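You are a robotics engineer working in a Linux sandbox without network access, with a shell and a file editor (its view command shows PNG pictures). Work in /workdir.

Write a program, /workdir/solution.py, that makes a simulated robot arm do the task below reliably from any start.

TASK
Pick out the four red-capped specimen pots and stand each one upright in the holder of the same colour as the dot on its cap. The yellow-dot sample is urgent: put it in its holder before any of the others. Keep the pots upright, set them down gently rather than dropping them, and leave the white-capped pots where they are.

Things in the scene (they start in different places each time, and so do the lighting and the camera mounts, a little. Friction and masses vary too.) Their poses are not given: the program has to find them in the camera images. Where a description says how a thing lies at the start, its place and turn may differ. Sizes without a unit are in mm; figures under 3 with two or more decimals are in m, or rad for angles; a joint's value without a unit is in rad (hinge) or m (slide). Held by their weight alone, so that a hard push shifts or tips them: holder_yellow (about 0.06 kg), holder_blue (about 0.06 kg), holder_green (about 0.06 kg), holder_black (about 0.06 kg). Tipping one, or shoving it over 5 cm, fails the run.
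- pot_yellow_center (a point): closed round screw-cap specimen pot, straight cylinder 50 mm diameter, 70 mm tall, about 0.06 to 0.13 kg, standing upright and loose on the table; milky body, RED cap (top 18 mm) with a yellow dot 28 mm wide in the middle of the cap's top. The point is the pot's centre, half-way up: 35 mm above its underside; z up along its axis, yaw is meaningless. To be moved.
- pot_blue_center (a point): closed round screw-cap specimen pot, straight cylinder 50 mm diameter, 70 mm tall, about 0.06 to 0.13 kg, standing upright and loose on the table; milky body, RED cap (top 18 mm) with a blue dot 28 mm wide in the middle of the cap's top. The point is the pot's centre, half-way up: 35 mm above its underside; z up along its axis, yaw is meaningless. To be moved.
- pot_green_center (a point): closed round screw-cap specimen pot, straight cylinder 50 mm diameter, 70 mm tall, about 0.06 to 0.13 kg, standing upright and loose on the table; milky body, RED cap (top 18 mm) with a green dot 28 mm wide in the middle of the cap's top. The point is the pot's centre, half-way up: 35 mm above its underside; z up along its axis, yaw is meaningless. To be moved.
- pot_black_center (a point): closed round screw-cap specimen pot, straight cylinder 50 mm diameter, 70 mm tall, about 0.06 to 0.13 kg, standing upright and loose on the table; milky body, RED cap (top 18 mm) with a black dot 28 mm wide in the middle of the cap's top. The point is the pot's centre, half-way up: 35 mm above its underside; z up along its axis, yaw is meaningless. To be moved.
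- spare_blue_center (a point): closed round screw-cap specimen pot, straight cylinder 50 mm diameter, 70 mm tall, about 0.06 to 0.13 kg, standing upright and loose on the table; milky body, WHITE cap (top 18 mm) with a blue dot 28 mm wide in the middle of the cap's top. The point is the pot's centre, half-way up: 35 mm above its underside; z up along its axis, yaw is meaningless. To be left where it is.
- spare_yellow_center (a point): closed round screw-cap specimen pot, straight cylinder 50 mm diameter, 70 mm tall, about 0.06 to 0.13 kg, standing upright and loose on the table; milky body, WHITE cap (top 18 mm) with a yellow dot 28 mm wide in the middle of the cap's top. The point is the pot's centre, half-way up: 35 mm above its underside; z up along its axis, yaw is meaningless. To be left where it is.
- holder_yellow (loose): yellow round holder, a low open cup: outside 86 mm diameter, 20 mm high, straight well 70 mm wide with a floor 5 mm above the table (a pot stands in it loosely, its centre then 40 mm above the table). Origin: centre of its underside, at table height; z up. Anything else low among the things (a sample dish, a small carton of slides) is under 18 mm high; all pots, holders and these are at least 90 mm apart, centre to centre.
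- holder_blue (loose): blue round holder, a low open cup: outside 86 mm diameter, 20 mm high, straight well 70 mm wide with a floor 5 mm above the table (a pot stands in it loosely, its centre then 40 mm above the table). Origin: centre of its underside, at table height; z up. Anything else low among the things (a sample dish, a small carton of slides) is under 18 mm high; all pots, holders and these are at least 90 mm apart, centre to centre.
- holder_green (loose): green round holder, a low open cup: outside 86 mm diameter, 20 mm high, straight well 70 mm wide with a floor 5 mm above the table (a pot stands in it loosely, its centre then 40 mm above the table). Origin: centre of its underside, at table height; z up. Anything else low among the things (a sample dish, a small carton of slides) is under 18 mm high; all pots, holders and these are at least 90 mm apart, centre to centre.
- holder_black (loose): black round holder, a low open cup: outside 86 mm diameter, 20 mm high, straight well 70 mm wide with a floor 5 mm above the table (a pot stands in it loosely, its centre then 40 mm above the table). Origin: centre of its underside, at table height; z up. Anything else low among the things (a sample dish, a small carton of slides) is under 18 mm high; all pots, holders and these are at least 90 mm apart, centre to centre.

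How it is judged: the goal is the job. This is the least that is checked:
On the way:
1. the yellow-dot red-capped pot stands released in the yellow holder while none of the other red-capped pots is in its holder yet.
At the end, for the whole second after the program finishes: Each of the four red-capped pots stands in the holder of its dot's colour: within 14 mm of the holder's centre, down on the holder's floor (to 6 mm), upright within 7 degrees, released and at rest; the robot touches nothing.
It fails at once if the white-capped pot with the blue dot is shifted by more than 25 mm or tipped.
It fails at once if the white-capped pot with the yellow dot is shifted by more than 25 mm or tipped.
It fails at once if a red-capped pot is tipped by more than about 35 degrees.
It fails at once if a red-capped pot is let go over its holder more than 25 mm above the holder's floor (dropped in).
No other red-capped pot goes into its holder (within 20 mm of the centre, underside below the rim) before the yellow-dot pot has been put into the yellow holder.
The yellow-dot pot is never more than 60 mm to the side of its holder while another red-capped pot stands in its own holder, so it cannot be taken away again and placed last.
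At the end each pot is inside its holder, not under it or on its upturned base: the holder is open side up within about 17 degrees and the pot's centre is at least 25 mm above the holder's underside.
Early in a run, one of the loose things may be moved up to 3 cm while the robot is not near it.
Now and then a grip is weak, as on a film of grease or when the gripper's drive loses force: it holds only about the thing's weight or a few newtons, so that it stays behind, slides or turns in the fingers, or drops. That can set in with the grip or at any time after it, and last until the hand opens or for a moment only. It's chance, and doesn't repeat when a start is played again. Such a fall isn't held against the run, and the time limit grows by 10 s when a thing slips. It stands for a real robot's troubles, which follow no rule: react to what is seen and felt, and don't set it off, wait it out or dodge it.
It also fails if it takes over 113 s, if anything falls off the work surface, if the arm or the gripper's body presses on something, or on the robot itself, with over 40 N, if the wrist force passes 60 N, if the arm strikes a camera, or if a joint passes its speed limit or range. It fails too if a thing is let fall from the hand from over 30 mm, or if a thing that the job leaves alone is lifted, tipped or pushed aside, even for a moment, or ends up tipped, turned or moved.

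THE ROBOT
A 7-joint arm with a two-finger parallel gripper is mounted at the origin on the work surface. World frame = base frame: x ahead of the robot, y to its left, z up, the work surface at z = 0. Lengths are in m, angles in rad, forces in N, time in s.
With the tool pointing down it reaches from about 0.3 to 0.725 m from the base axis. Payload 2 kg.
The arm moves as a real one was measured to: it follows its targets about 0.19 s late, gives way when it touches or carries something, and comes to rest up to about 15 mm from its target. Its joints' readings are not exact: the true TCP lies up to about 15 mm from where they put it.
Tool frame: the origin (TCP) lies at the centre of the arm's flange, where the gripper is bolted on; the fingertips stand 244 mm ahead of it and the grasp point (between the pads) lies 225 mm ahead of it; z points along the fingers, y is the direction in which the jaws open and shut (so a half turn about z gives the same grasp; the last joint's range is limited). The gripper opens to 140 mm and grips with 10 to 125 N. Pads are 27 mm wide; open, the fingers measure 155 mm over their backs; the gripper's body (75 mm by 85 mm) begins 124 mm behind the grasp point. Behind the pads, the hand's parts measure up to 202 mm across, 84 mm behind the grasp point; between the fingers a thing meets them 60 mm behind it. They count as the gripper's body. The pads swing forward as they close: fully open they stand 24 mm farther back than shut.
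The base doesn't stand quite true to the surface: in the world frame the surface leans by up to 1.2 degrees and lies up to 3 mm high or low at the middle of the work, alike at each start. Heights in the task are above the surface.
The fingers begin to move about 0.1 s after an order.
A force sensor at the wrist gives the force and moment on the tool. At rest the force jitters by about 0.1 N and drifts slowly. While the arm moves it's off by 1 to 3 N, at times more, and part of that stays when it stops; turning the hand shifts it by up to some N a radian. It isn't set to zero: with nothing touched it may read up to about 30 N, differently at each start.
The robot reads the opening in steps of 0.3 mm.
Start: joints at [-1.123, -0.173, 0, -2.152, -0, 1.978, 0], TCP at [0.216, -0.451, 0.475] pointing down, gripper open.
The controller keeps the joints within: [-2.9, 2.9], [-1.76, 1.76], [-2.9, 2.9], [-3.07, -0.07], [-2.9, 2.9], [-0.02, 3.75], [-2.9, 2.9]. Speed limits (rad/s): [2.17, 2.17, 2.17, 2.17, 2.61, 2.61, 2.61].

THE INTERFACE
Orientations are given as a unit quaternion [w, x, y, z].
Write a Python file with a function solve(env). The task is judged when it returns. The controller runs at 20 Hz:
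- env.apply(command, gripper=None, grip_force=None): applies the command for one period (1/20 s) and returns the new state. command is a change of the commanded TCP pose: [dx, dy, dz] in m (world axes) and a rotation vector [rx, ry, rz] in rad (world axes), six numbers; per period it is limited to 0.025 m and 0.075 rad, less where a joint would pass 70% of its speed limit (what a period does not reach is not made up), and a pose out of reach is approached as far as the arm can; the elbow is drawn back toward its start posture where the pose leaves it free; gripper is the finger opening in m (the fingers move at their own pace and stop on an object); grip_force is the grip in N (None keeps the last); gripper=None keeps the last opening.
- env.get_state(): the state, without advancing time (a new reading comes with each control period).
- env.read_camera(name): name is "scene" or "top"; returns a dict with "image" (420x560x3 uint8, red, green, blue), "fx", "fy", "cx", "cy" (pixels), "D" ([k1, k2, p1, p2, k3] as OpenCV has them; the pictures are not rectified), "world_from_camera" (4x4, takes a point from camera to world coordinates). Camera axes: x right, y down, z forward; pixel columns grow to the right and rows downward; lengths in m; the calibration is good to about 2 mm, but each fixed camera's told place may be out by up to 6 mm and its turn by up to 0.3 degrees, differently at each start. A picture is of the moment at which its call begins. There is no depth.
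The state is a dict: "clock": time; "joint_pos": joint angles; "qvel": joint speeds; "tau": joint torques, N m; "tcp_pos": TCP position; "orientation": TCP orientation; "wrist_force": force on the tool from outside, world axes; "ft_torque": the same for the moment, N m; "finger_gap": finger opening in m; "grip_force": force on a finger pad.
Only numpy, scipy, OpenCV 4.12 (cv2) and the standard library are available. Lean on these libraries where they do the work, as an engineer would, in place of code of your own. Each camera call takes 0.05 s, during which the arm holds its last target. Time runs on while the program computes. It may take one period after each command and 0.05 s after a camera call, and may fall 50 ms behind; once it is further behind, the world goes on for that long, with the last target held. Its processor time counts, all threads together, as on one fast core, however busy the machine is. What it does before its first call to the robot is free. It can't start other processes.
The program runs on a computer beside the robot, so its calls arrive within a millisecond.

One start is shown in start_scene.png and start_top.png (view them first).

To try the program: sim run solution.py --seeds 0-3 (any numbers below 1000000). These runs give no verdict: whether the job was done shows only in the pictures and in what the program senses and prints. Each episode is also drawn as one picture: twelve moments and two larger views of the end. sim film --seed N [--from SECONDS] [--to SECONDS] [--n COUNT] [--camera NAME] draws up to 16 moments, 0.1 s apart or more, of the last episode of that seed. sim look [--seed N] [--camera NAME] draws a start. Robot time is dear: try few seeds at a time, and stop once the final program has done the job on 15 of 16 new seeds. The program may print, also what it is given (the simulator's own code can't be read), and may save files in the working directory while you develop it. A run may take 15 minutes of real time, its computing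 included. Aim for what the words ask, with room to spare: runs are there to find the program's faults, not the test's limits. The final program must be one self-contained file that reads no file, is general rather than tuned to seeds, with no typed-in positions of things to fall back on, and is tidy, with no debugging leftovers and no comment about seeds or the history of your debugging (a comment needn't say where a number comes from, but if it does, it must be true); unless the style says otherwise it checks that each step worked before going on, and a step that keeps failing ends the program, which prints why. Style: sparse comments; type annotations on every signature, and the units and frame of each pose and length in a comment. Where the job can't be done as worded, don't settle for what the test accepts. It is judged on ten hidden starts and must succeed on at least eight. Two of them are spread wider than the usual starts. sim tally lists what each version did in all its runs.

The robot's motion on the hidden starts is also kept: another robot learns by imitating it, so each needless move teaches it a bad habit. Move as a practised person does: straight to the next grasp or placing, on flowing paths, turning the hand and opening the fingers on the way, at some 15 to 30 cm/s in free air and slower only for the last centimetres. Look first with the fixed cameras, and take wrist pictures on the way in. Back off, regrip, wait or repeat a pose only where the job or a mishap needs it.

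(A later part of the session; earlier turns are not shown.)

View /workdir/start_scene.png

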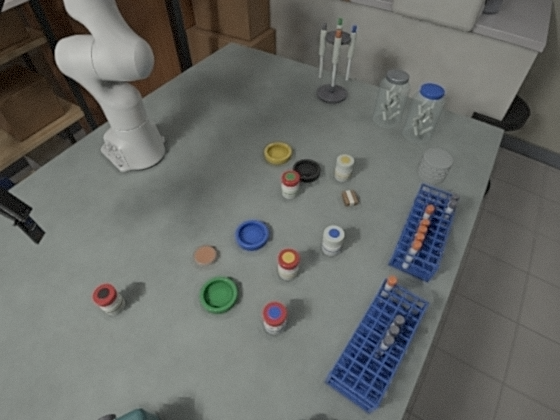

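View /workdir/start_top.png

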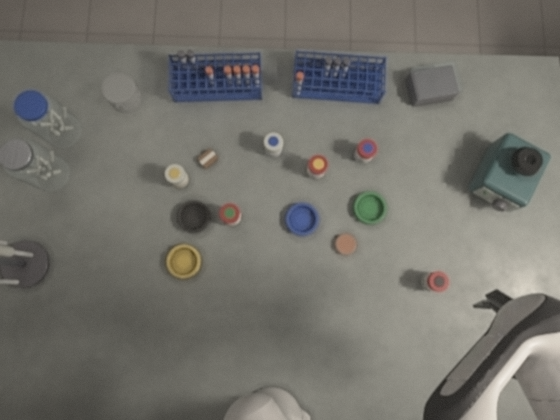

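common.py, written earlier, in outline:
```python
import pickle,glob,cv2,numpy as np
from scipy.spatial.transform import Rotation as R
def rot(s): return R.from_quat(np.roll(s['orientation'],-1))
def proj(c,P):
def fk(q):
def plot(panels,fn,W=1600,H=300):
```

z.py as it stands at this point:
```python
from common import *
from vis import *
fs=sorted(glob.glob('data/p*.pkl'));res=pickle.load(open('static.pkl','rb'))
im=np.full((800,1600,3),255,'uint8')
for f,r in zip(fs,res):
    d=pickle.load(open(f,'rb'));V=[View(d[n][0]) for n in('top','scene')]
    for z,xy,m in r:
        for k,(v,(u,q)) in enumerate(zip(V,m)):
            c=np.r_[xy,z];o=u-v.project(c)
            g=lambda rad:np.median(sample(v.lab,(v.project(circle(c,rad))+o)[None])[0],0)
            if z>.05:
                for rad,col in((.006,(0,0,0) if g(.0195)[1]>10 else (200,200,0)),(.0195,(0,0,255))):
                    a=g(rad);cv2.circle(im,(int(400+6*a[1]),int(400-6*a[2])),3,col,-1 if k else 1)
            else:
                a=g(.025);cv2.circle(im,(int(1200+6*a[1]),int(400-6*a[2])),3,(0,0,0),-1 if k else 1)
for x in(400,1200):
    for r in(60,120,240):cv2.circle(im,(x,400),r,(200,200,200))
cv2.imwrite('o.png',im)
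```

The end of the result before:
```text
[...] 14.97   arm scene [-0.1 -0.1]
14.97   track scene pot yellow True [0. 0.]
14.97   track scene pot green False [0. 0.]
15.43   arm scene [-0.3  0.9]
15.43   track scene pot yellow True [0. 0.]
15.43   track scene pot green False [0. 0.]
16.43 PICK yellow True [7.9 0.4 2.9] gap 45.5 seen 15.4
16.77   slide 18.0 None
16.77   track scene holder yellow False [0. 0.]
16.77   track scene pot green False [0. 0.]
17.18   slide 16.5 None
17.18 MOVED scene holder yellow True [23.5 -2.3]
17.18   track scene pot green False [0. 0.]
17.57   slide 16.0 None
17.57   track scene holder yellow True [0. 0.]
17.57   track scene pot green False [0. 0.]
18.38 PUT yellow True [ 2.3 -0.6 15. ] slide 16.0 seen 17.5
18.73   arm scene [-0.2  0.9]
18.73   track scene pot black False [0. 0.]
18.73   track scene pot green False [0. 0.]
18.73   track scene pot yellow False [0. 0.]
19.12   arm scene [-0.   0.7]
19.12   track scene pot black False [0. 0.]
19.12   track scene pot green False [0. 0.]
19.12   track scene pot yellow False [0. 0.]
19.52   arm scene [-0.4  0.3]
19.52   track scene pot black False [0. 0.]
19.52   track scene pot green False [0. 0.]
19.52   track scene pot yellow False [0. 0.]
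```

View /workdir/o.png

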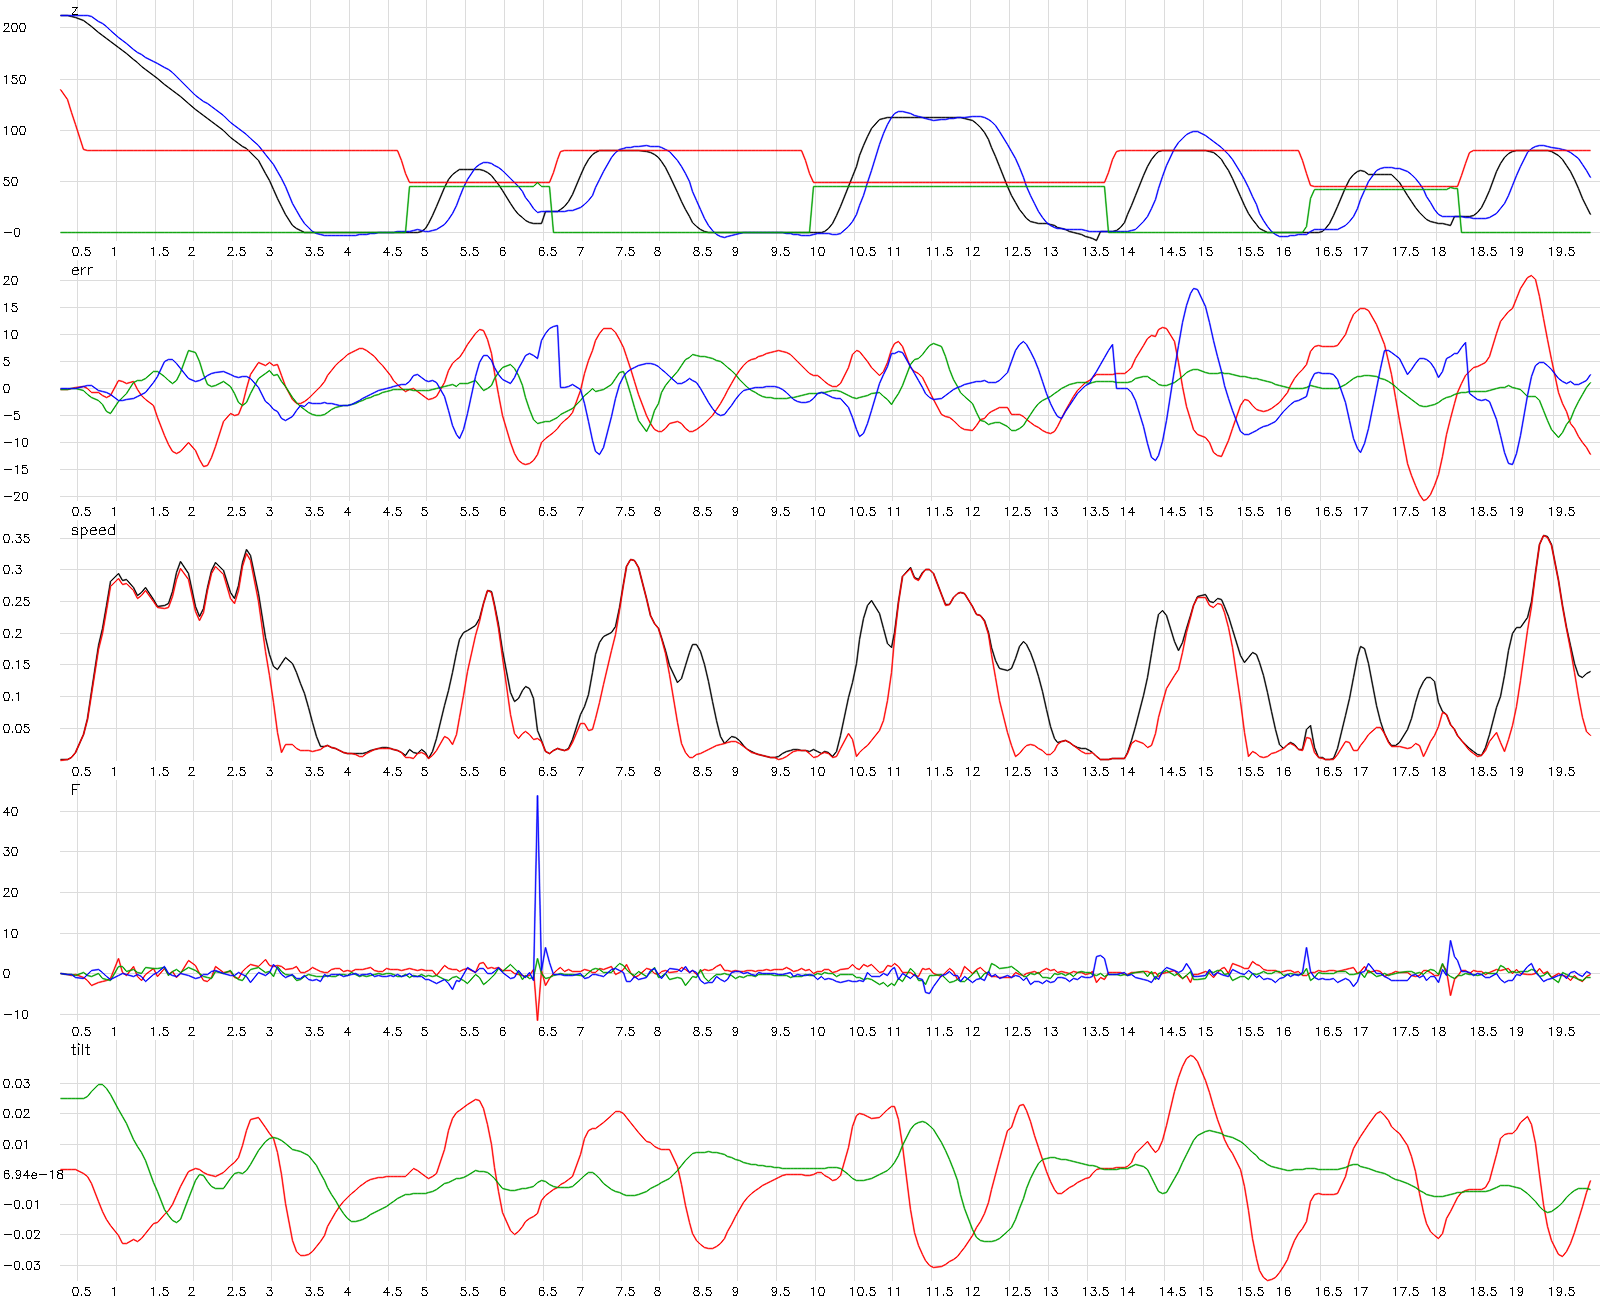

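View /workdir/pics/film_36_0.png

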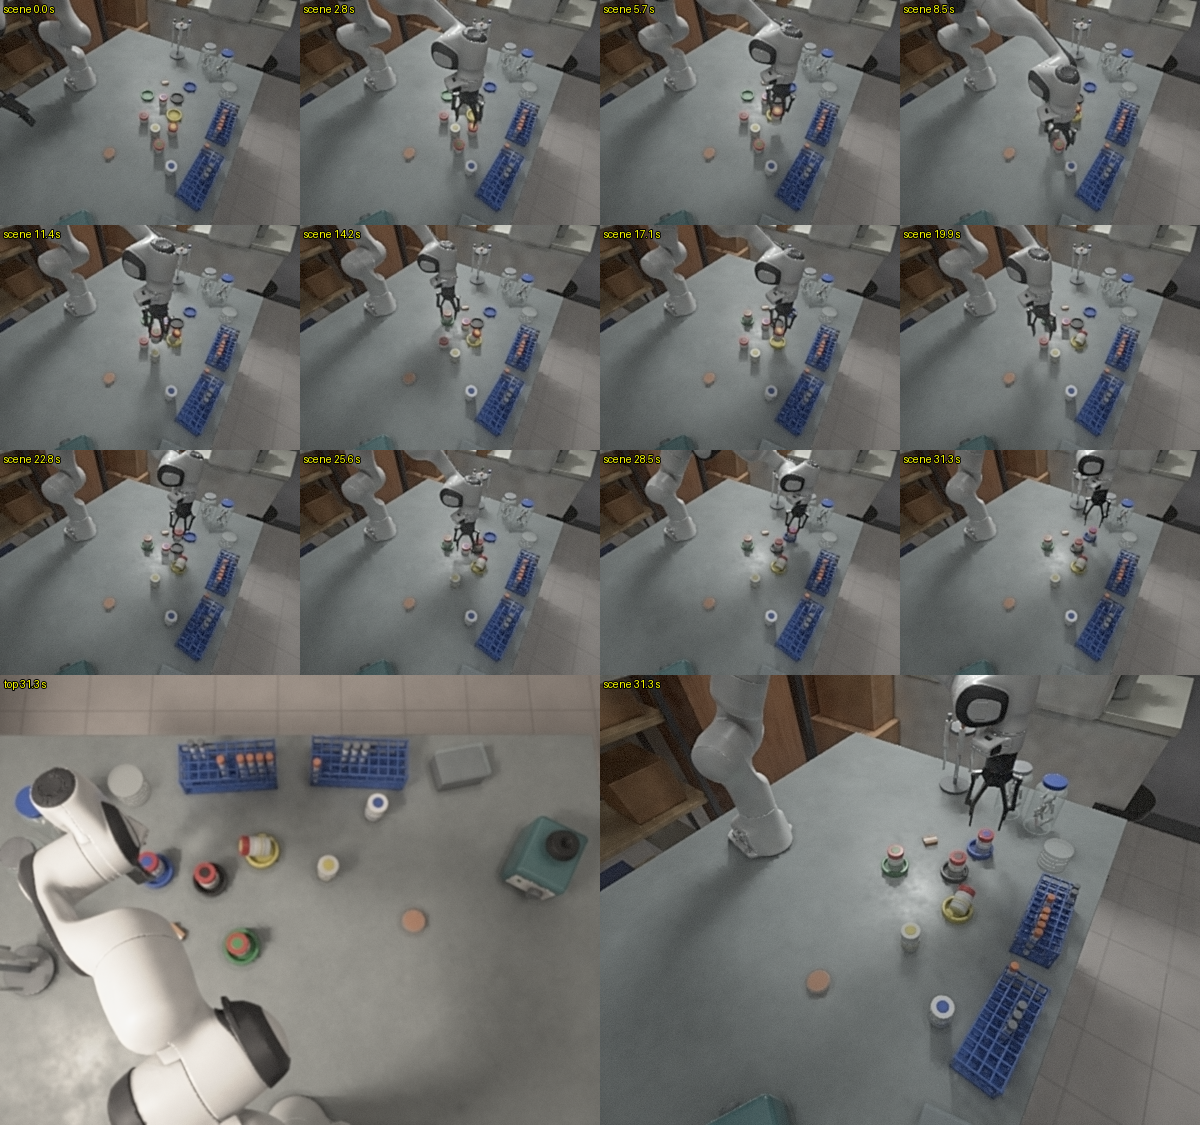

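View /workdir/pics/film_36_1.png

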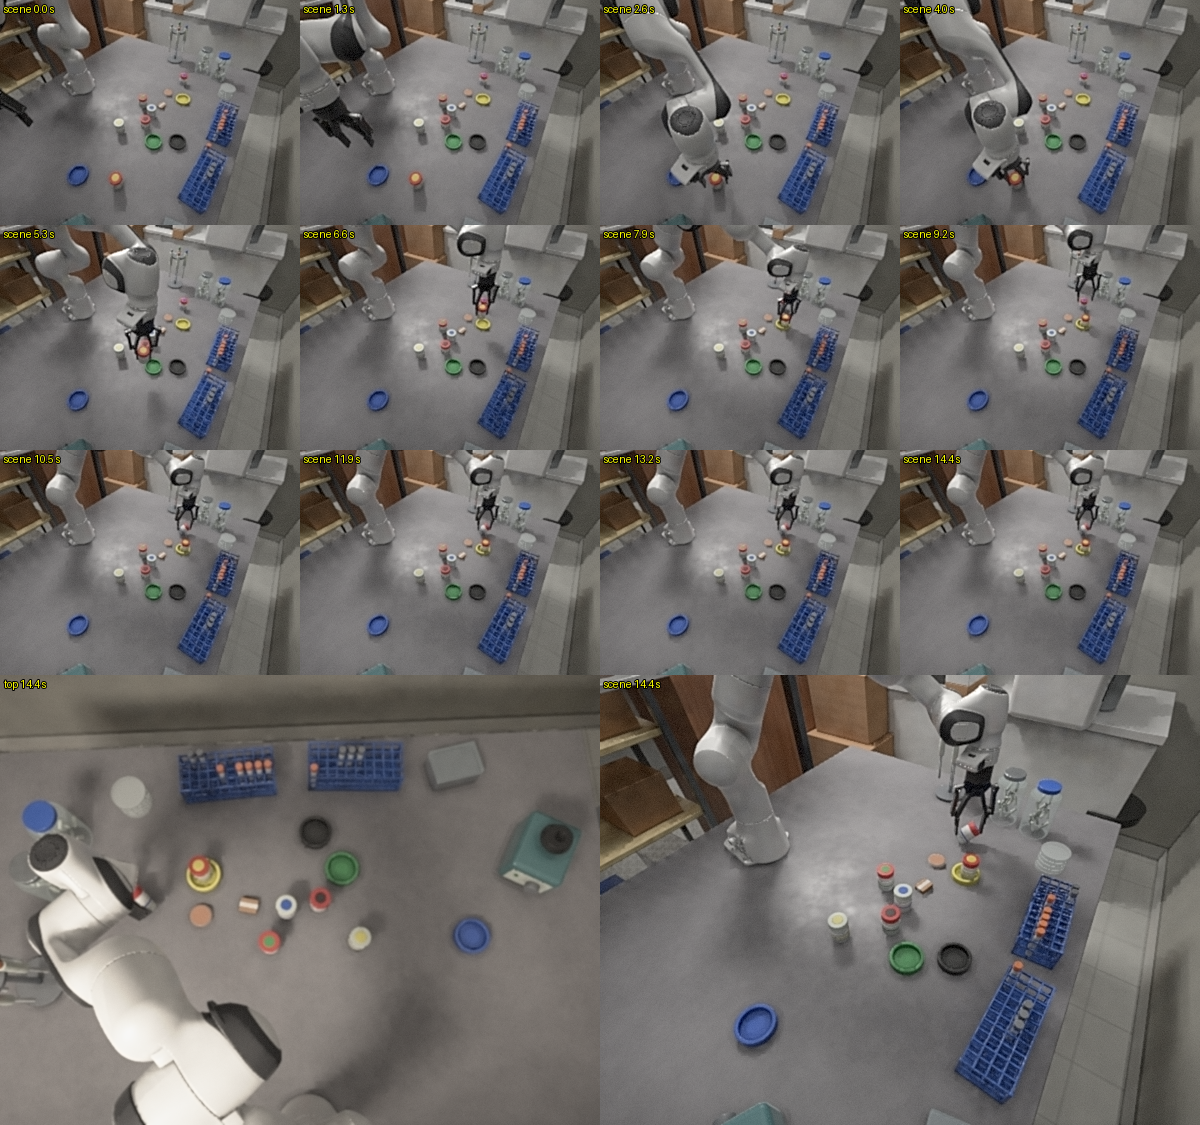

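```bash
cd /workdir; cat >> common.py <<'E'
def jac(q):
    F=fk(q);p=F[-1][:3,3]
    return np.array([np.r_[np.cross(T[:3,2],p-T[:3,3]),T[:3,2]] for T in F]).T,F[-1]
Q0=np.array([-1.123,-.173,0,-2.152,0,1.978,0])
def ikstep(q,p,r,k):
    J,T=jac(q);Jp=np.linalg.pinv(J);q=q+k*(np.eye(7)-Jp@J)@(Q0-q)
    for _ in range(2):
        J,T=jac(q);q=q+np.linalg.pinv(J)@np.r_[p-T[:3,3],(r*R.from_matrix(T[:3,:3]).inv()).as_rotvec()]
    return q
E
cat > z.py <<'E'
from common import *
log,shots=pickle.load(open(sorted(glob.glob('mv2/*.pkl'))[0],'rb'))
t=np.array([l[2]['clock'] for l in log]);Q=np.array([l[2]['joint_pos'] for l in log])
for k in(0,.01,.02,.05,.1,.2,.3,.5,1):
    q=Q0.copy();C=[]
    for p,r,s in log:q=ikstep(q,p,R.from_quat(r),k);C.append(q)
    C=np.array(C);E=Q-np.array([np.interp(t-.15,t,C[:,i]) for i in range(7)]).T;print(k,E.std(0))
    if k==0 or E[:,2].std()<best[0]:best=E[:,2].std(),C,E
_,C,E=best;V=np.gradient(Q,t,axis=0)
plot([(f'j{i+1}',[(t,E[:,i]*1e3,'r'),(t,V[:,i]*20,'b')]) for i in range(7)],'o.png',H=200)
E
python3 z.py
```

View /workdir/o.png

```text
0 [0.1528 0.0442 0.1559 0.0442 0.1186 0.0277 0.0899]
0.01 [0.1973 0.0474 0.194  0.0443 0.1324 0.0281 0.1014]
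0.02 [0.24   0.0496 0.2332 0.0443 0.1395 0.0276 0.1086]
0.05 [0.3088 0.0584 0.2993 0.044  0.1598 0.0263 0.1262]
0.1 [0.3441 0.076  0.3333 0.0435 0.1833 0.0285 0.1445]
0.2 [0.3611 0.0989 0.3485 0.0433 0.2053 0.037  0.1601]
0.3 [0.3654 0.1081 0.3519 0.0432 0.2129 0.0412 0.1649]
0.5 [0.3687 0.1151 0.3546 0.0431 0.2184 0.0442 0.1682]
1 [0.3717 0.1207 0.357  0.0429 0.2227 0.0463 0.1706]
```

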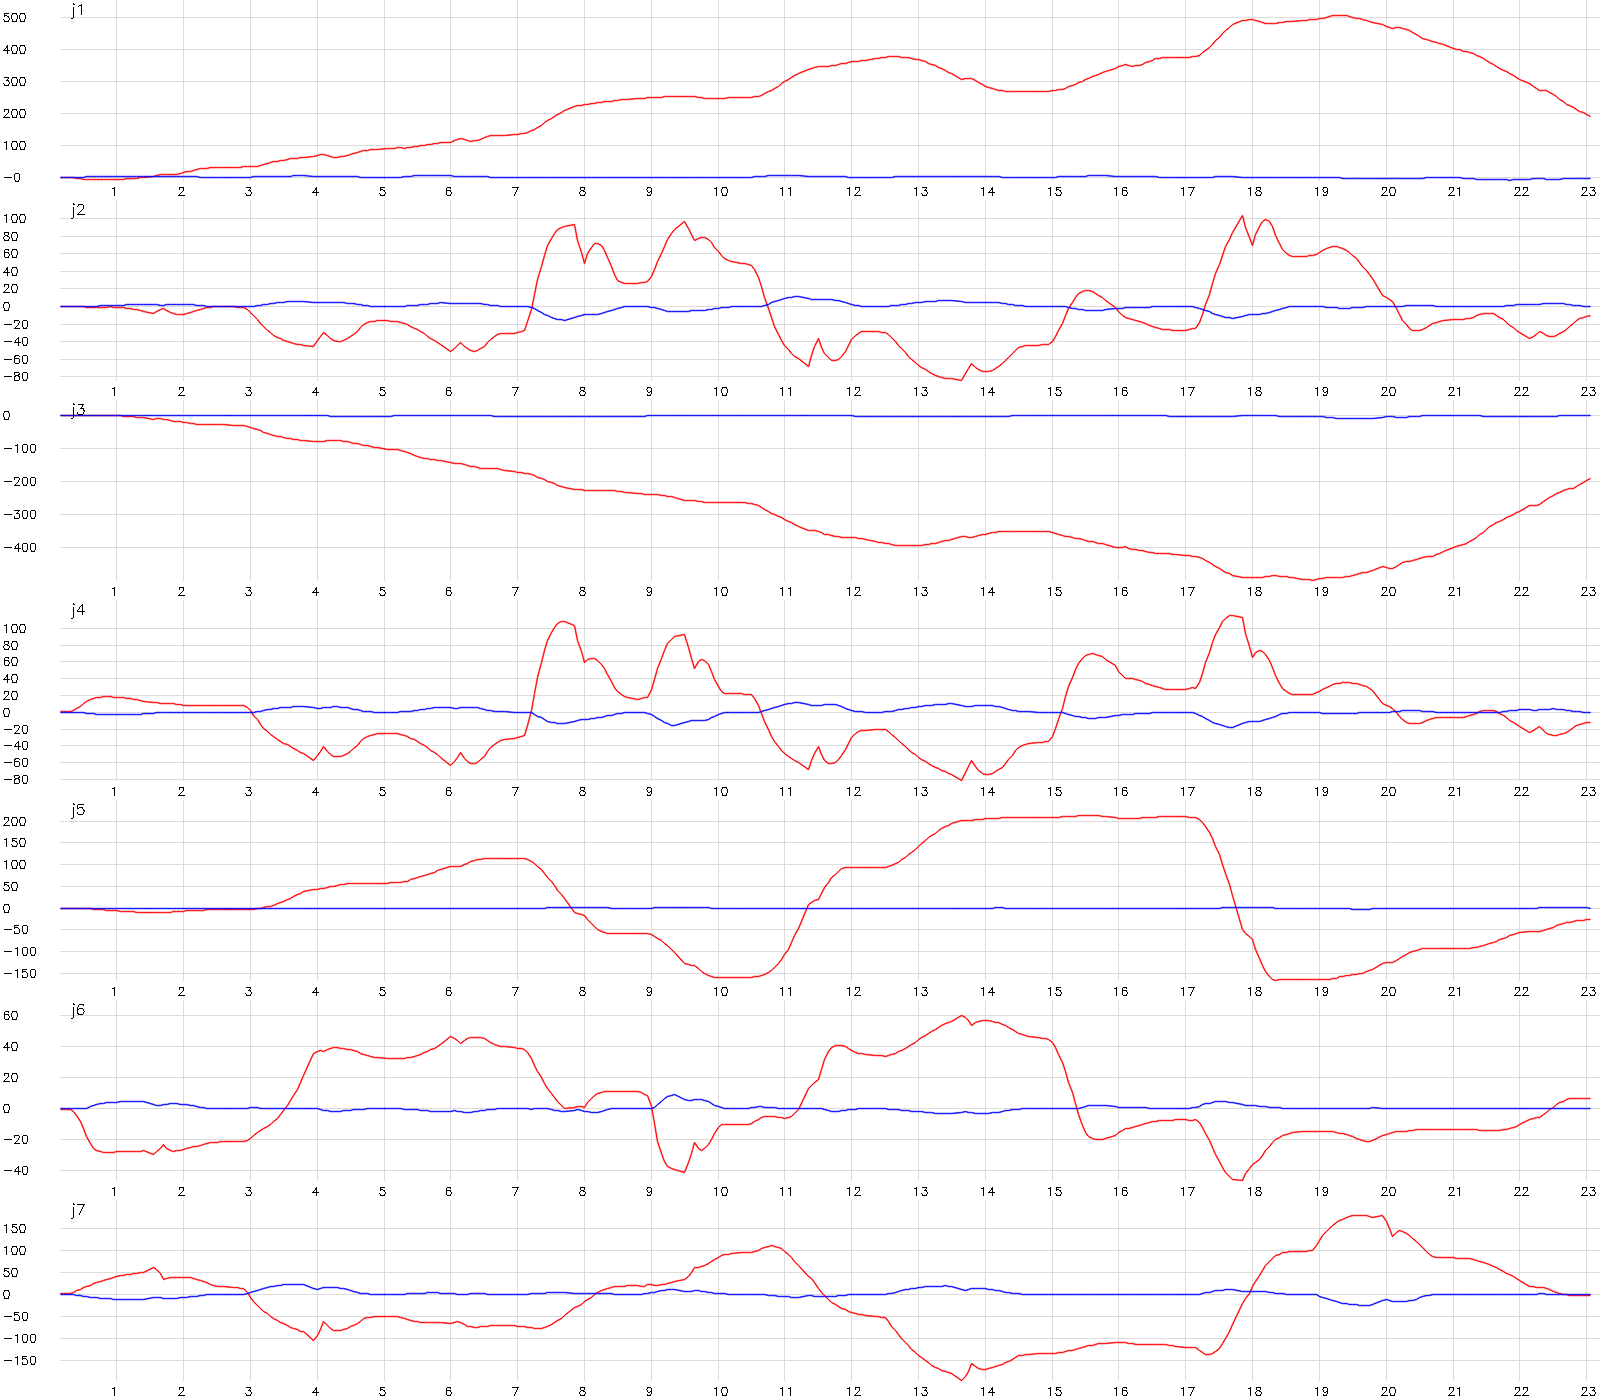

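```bash
cd /workdir; cat > z.py <<'E'
from common import *
log,shots=pickle.load(open(sorted(glob.glob('mv2/*.pkl'))[0],'rb'))
t=np.array([l[2]['clock'] for l in log]);Q=np.array([l[2]['joint_pos'] for l in log]);V=np.array([l[2]['qvel'] for l in log])
def ik3(q,p,r,q3):
    q=q.copy();q[2]=q3;m=[0,1,3,4,5,6]
    for _ in range(3):
        J,T=jac(q);q[m]+=np.linalg.solve(J[:,m],np.r_[p-T[:3,3],(r*R.from_matrix(T[:3,:3]).inv()).as_rotvec()])
    return q
C=np.array([ik3(q,p,R.from_quat(r),np.interp(tt+.2,t,Q[:,2])) for (p,r,s),q,tt in zip(log,Q,t)])
tt=np.arange(t[0],t[-1],.05)
E=np.array([np.interp(t+.17,t,Q[:,i]) for i in range(7)]).T-C
plot([(f'j{i+1}',[(t,E[:,i]*1e3 if i!=2 else Q[:,2]*100,'r'),(t,np.interp(t+.17,t,V[:,i])*50,'b')]) for i in range(7)],'o.png',H=200)
E
python3 z.py
```

View /workdir/o.png

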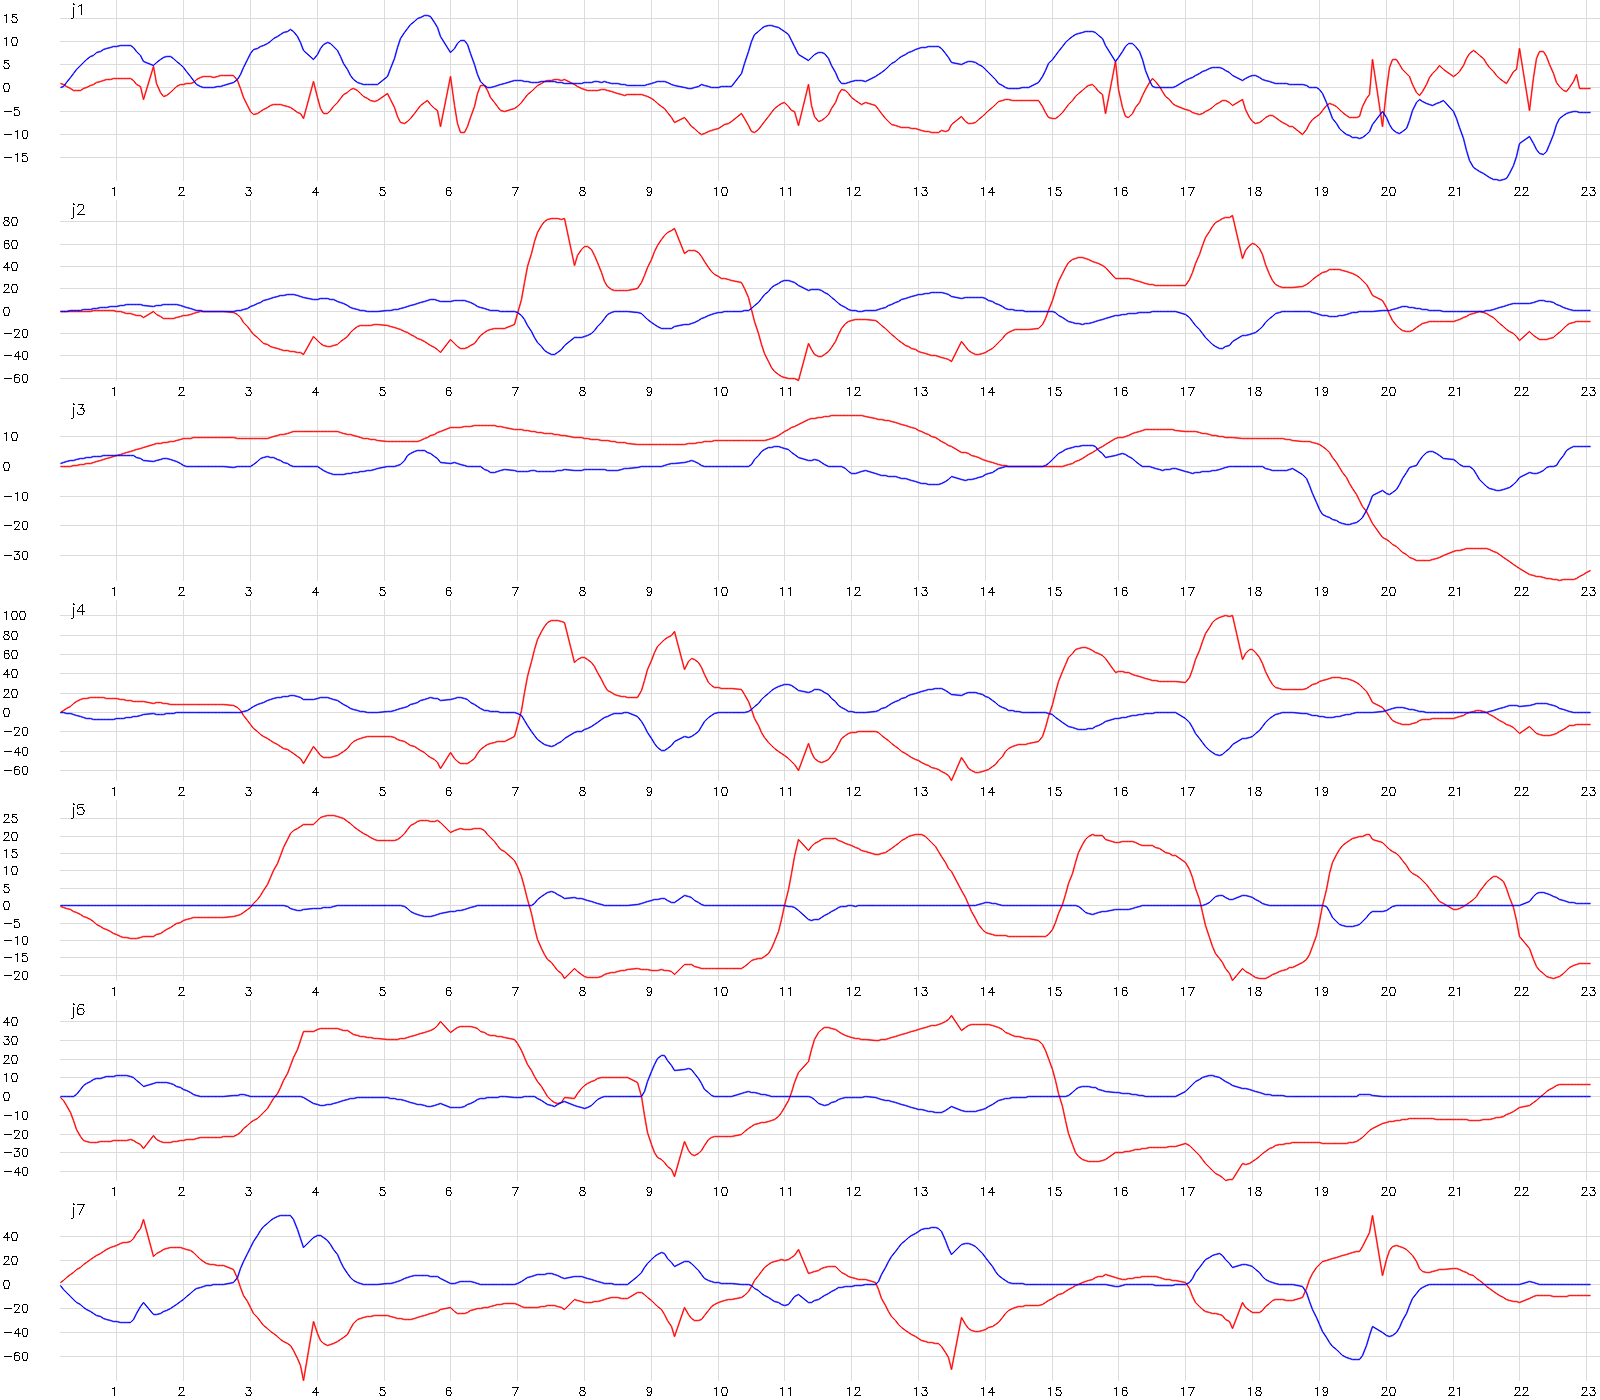

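```bash
cd /workdir; which gcc cc; cat > ident.py <<'E'
from common import *
from scipy.optimize import least_squares
def load():
    D=[]
    for f in (sorted(glob.glob('mv2/*.pkl'))[0],sorted(glob.glob('mv/*.pkl'))[0]):
        log,_=pickle.load(open(f,'rb'));D.append([(p,R.from_quat(r),s) for p,r,s in log])
    log,pics,_=pickle.load(open('logs/27498.pkl','rb'));s0=pics[0][1];p=s0['tcp_pos'].copy();r=rot(s0);d=[]
    for l in log:p=p+l['cmd'][:3];r=R.from_rotvec(l['cmd'][3:])*r;d.append((p,r,l))
    return D+[d]
def ikw(q,p,r,k,W):
    J,T=jac(q);Jp=np.linalg.pinv(J);q=q+k*(np.eye(7)-Jp@J)@(W*(Q0-q))
    for _ in range(2):
        J,T=jac(q);q=q+np.linalg.pinv(J)@np.r_[p-T[:3,3],(r*R.from_matrix(T[:3,:3]).inv()).as_rotvec()]
    return q
MASS=[4.97,.647,3.229,3.588,1.226,1.667,.736,1.1]
COM=np.array([[.004,.002,-.048],[-.003,-.029,.003],[.0275,.039,-.0665],[-.053,.104,.027],[-.012,.041,-.038],[.06,-.014,-.0105],[.0105,-.004,.0616-.107],[0,0,.06]])
def dyn(q):
    F=fk(q);M=np.eye(7)*.1;g=np.zeros(7)
    for i,(m,c) in enumerate(zip(MASS,COM)):
        k=min(i,6);p=F[k][:3,:3]@c+F[k][:3,3];Jv=np.zeros((3,7));Jw=np.zeros((3,7))
        for j in range(k+1):Jv[:,j]=np.cross(F[j][:3,2],p-F[j][:3,3]);Jw[:,j]=F[j][:3,2]
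        M+=m*Jv.T@Jv+m*.005*Jw.T@Jw;g+=m*9.81*Jv[2]
    return M,g
if __name__=='__main__':
    D=load()
    for W in ([0,0,1,0,0,0,0],[0,1,1,1,1,1,0],[0,0,1,0,1,0,0],[0,1,1,1,1,1,1]):
      for k in(.01,.02,.05,.1,.2):
        o=[]
        for d in D[::2]:
            q=Q0.copy();C=[]
            for p,r,s in d:q=ikw(q,p,r,k,np.array(W));C.append(q)
            o.append((np.array(C)[:-3,2]-np.array([s['joint_pos'][2] for _,_,s in d])[3:]).std())
        print(W,k,np.round(o,4))
    d=D[0];t=[s['clock'] for _,_,s in d];tau=np.array([s['tau']-dyn(s['joint_pos'])[1] for _,_,s in d]);V=np.array([s['qvel'] for _,_,s in d])
    plot([(f'j{i+1}',[(t,tau[:,i],'r'),(t,V[:,i]*3,'b')]) for i in range(7)],'o.png',H=200)
E
python3 ident.py
```

View /workdir/o.png

```text
[0, 0, 1, 0, 0, 0, 0] 0.01 [0.0674 0.0683]
[0, 0, 1, 0, 0, 0, 0] 0.02 [0.0346 0.044 ]
[0, 0, 1, 0, 0, 0, 0] 0.05 [0.0253 0.017 ]
[0, 0, 1, 0, 0, 0, 0] 0.1 [0.0728 0.0518]
[0, 0, 1, 0, 0, 0, 0] 0.2 [0.1094 0.0792]
[0, 1, 1, 1, 1, 1, 0] 0.01 [0.0591 0.0504]
[0, 1, 1, 1, 1, 1, 0] 0.02 [0.0281 0.0217]
[0, 1, 1, 1, 1, 1, 0] 0.05 [0.031  0.0312]
[0, 1, 1, 1, 1, 1, 0] 0.1 [0.0773 0.0621]
[0, 1, 1, 1, 1, 1, 0] 0.2 [0.112  0.0836]
[0, 0, 1, 0, 1, 0, 0] 0.01 [0.0619 0.0565]
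[0, 0, 1, 0, 1, 0, 0] 0.02 [0.0295 0.029 ]
[0, 0, 1, 0, 1, 0, 0] 0.05 [0.0302 0.0251]
[0, 0, 1, 0, 1, 0, 0] 0.1 [0.0771 0.059 ]
[0, 0, 1, 0, 1, 0, 0] 0.2 [0.112  0.0824]
[0, 1, 1, 1, 1, 1, 1] 0.01 [0.065  0.0871]
[0, 1, 1, 1, 1, 1, 1] 0.02 [0.0832 0.0921]
[0, 1, 1, 1, 1, 1, 1] 0.05 [0.164  0.1268]
[0, 1, 1, 1, 1, 1, 1] 0.1 [0.2307 0.1572]
[0, 1, 1, 1, 1, 1, 1] 0.2 [0.2724 0.1771]
which: no gcc in (/usr/local/sbin:/usr/local/bin:/usr/sbin:/usr/bin:/sbin:/bin)
which: no cc in (/usr/local/sbin:/usr/local/bin:/usr/sbin:/usr/bin:/sbin:/bin)
```

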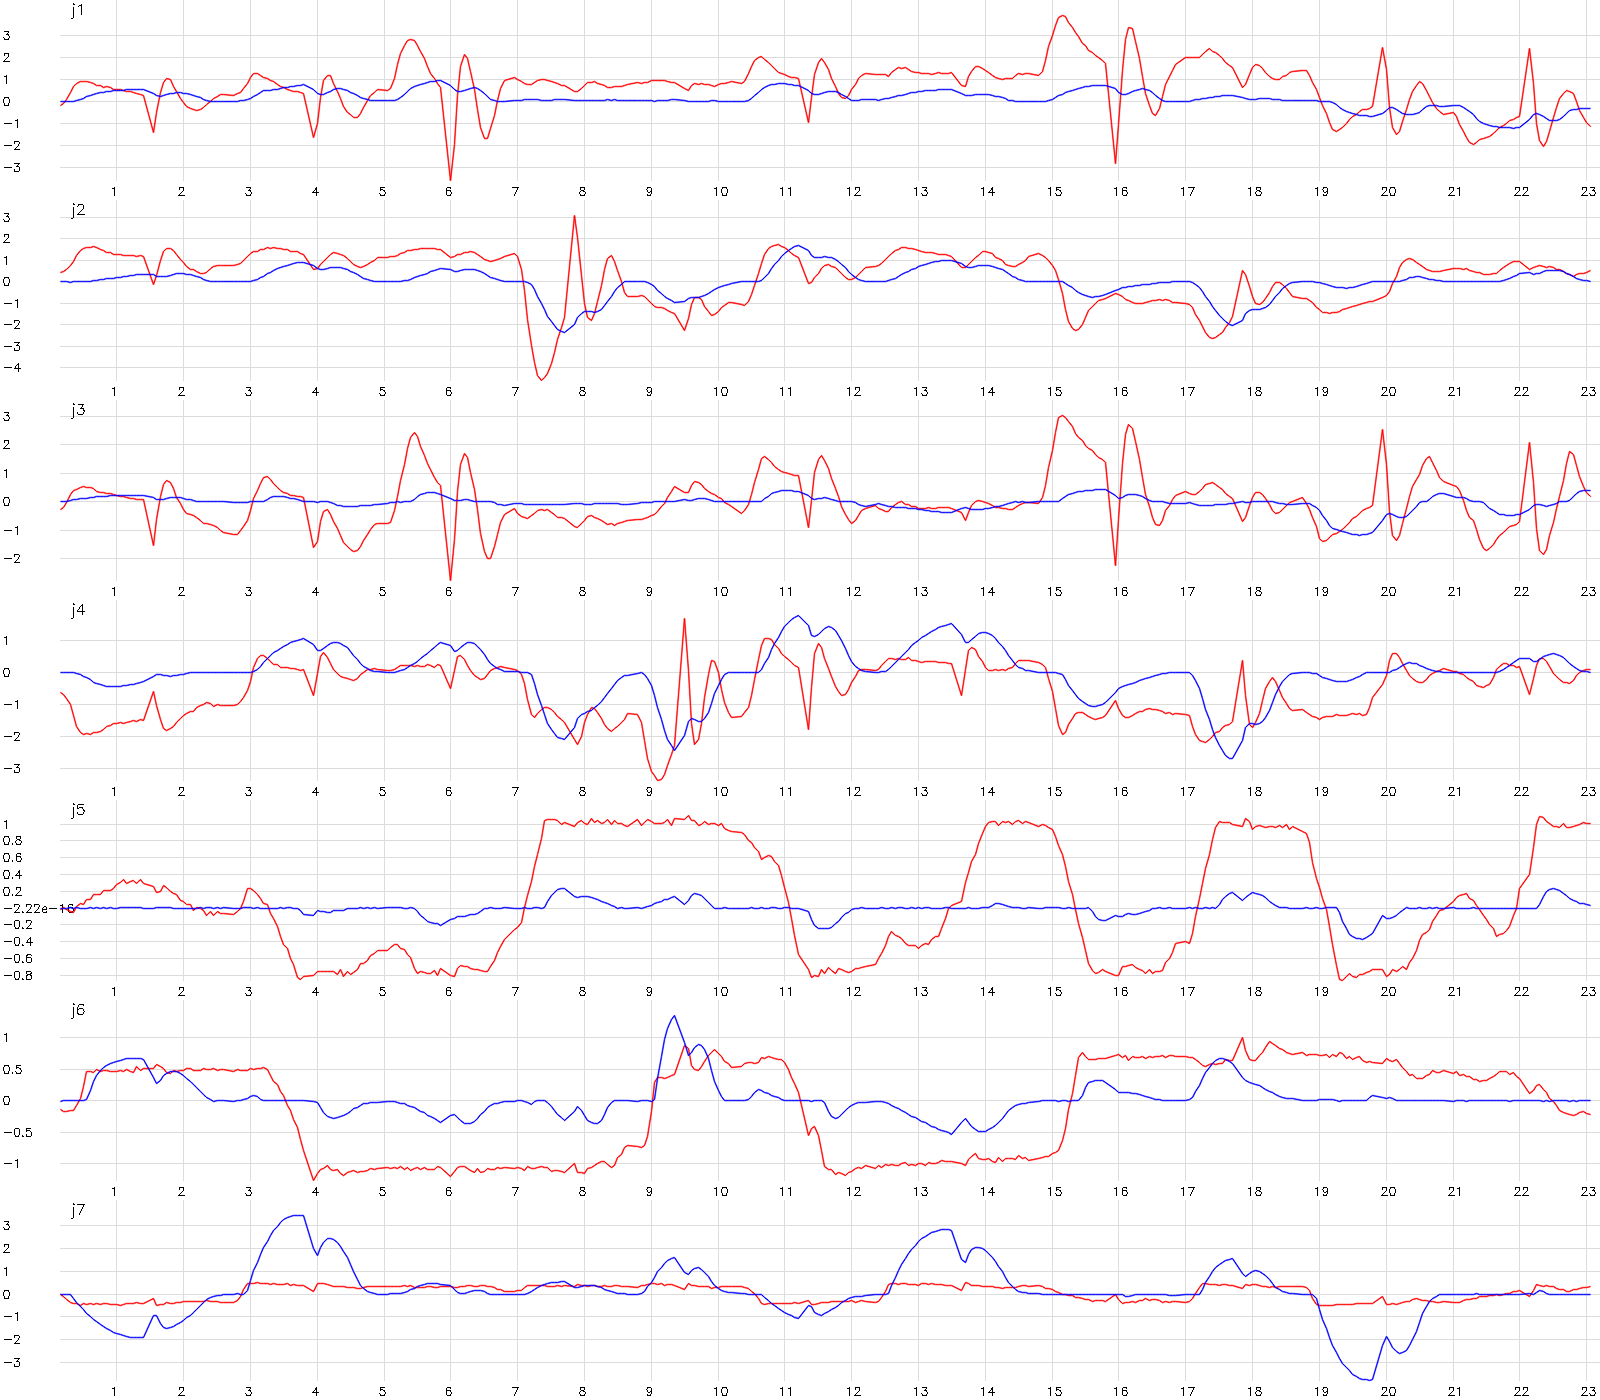

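```bash
cd /workdir; cat > ident2.py <<'E'
from ident import *
H=.01
def ik3(q,p,r,q3):
    q=q.copy();q[2]=q3;m=[0,1,3,4,5,6]
    for _ in range(3):
        J,T=jac(q);q[m]+=np.linalg.solve(J[:,m],np.r_[p-T[:3,3],(r*R.from_matrix(T[:3,:3]).inv()).as_rotvec()])
    return q
def prep(d):
    t=np.array([s['clock'] for _,_,s in d]);Q=np.array([s['joint_pos'] for _,_,s in d])
    C=np.array([ik3(q,p,r,np.interp(tt+.15,t,Q[:,2])) for (p,r,s),q,tt in zip(d,Q,t)])
    J=np.array([jac(q)[0] for q in Q]);M=np.array([dyn(q)[0] for q in Q]);JF=J.copy()
    JF[:,:3]+=np.cross(J[:,3:].transpose(0,2,1),[0,0,-.266]).transpose(0,2,1);JF[:,3:]*=.15
    return t,Q,C,J,M,JF
def mats(P,J,M):
    K=P[:,0:7,None]*np.eye(7)+P[:,14,None,None]*(J[:3].T@J[:3])+P[:,15,None,None]*(J[3:].T@J[3:])
    D=P[:,7:14,None]*np.eye(7)+P[:,16,None,None]*(J[:3].T@J[:3])+P[:,17,None,None]*(J[3:].T@J[3:])
    return K,D,M+(P[:,34,None,None]-.1)*np.eye(7)
def sub(q,v,fr,qc,K,D,M,Ai,P):
    b=np.einsum('bij,bj->bi',M,v)/H+np.einsum('bij,bj->bi',K,qc-q)+P[:,25:32]
    v=np.einsum('bij,bj->bi',Ai,b-fr)
    for _ in range(2):
        for j in range(7):
            n=np.clip(fr[:,j]+v[:,j]/Ai[:,j,j],-P[:,18+j],P[:,18+j]);v-=Ai[:,:,j]*(n-fr[:,j])[:,None];fr[:,j]=n
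    return q+H*v,v
def sim(P,data):
    t,Q,C,J,M,JF=data;B=len(P);q=np.tile(Q[0],(B,1));v=np.zeros((B,7));fr=v.copy();qf=q.copy();out=[np.zeros((B,6))]
    kt=np.ravel(np.c_[t-.05,t-1e-6]);kc=np.stack([np.r_[C[:1],C[:-1]],C],1).reshape(-1,7)
    tt=t[0]+H*np.arange(1,round((t[-1]-t[0])/H)+2);QC=np.stack([np.interp(tt[:,None]-P[:,32],kt,kc[:,j]) for j in range(7)],-1);n=0
    for i in range(1,len(t)):
        K,D,Mm=mats(P,J[i],M[i]);Ai=np.linalg.inv(Mm/H+D+H*K)
        while tt[n]<t[i]+1e-4:
            qf+=(QC[n]-qf)*(H/(H+P[:,33:34]));q,v=sub(q,v,fr,qf,K,D,Mm,Ai,P);n+=1
        out.append((q-Q[i])@JF[i].T)
    return np.array(out).transpose(1,0,2)
if __name__=='__main__':
    D=load();D[2]=D[2][:int(len(D[2]))];data=[prep(d) for d in D]
    good=np.array([np.linalg.norm(s['wrist_force']-D[2][0][2]['wrist_force'])<5 for _,_,s in D[2]]);good=np.convolve(~good,np.ones(15))[:len(good)]==0
    P0=np.r_[40,30,50,25,35,25,10,4,6,5,5,3,2,1,400,15,37,2,.8,1,.6,.8,.9,.8,.35,np.zeros(7),.02,.02,.1];sc=np.abs(P0).copy();sc[25:32]=.2
    P=P0.copy()
    def res(Ps):
        o=[sim(Ps,d) for d in data];o[2]=o[2]*good[:,None];return np.concatenate([x.reshape(len(Ps),-1) for x in o],1)*1e3
    for it in range(9):
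        r=res(np.r_[[P],P+np.diag(sc*.02)]);Jm=(r[1:]-r[0])/.02;w=1/(1+(r[0]/1.5)**2)
        c=np.array([np.maximum(P+sc*np.linalg.solve((Jm*w)@Jm.T+(20+l)*np.eye(35),-(Jm*w)@r[0]-20*(P-P0)/sc),np.where(P0>0,1e-3,-9)) for l in(0,100,1e3,1e4)])
        rr=res(c);P=c[np.log1p((rr/1.5)**2).sum(1).argmin()];print(r[0].std(),flush=True)
    for a,b in((0,7),(7,14),(14,18),(18,25),(25,32),(32,35)):print(P[a:b])
    np.save('plant.npy',P)
    plot([(str(i),[(d[0],sim(P[None],d)[0][:,k]*1e3,'rgb'[k]) for k in range(3)]) for i,d in enumerate(data)],'o.png')
E
time python3 ident2.py
```

View /workdir/o.png

```text
2.175725996250065
0.8372232412591404
0.7282634228213919
0.7139696318411178
0.7125581816292709
0.7125897386907851
0.7129134353729835
0.7131891104461734
0.7133924151369183
[36.9674 26.6556 48.2685 23.301  27.9877 23.0867  9.714 ]
[6.0902 6.7061 4.2676 5.0291 2.9455 1.5969 1.1869]
[388.1447  14.2818  32.9107   1.7344]
[0.459  0.9703 0.3573 0.7371 0.6657 0.7217 0.3302]
[-0.099   0.4598  0.2124  0.016  -0.073   0.0949 -0.0396]
[0.0434 0.0313 0.034 ]

real	0m24.519s
user	0m27.907s
sys	0m0.076s
```

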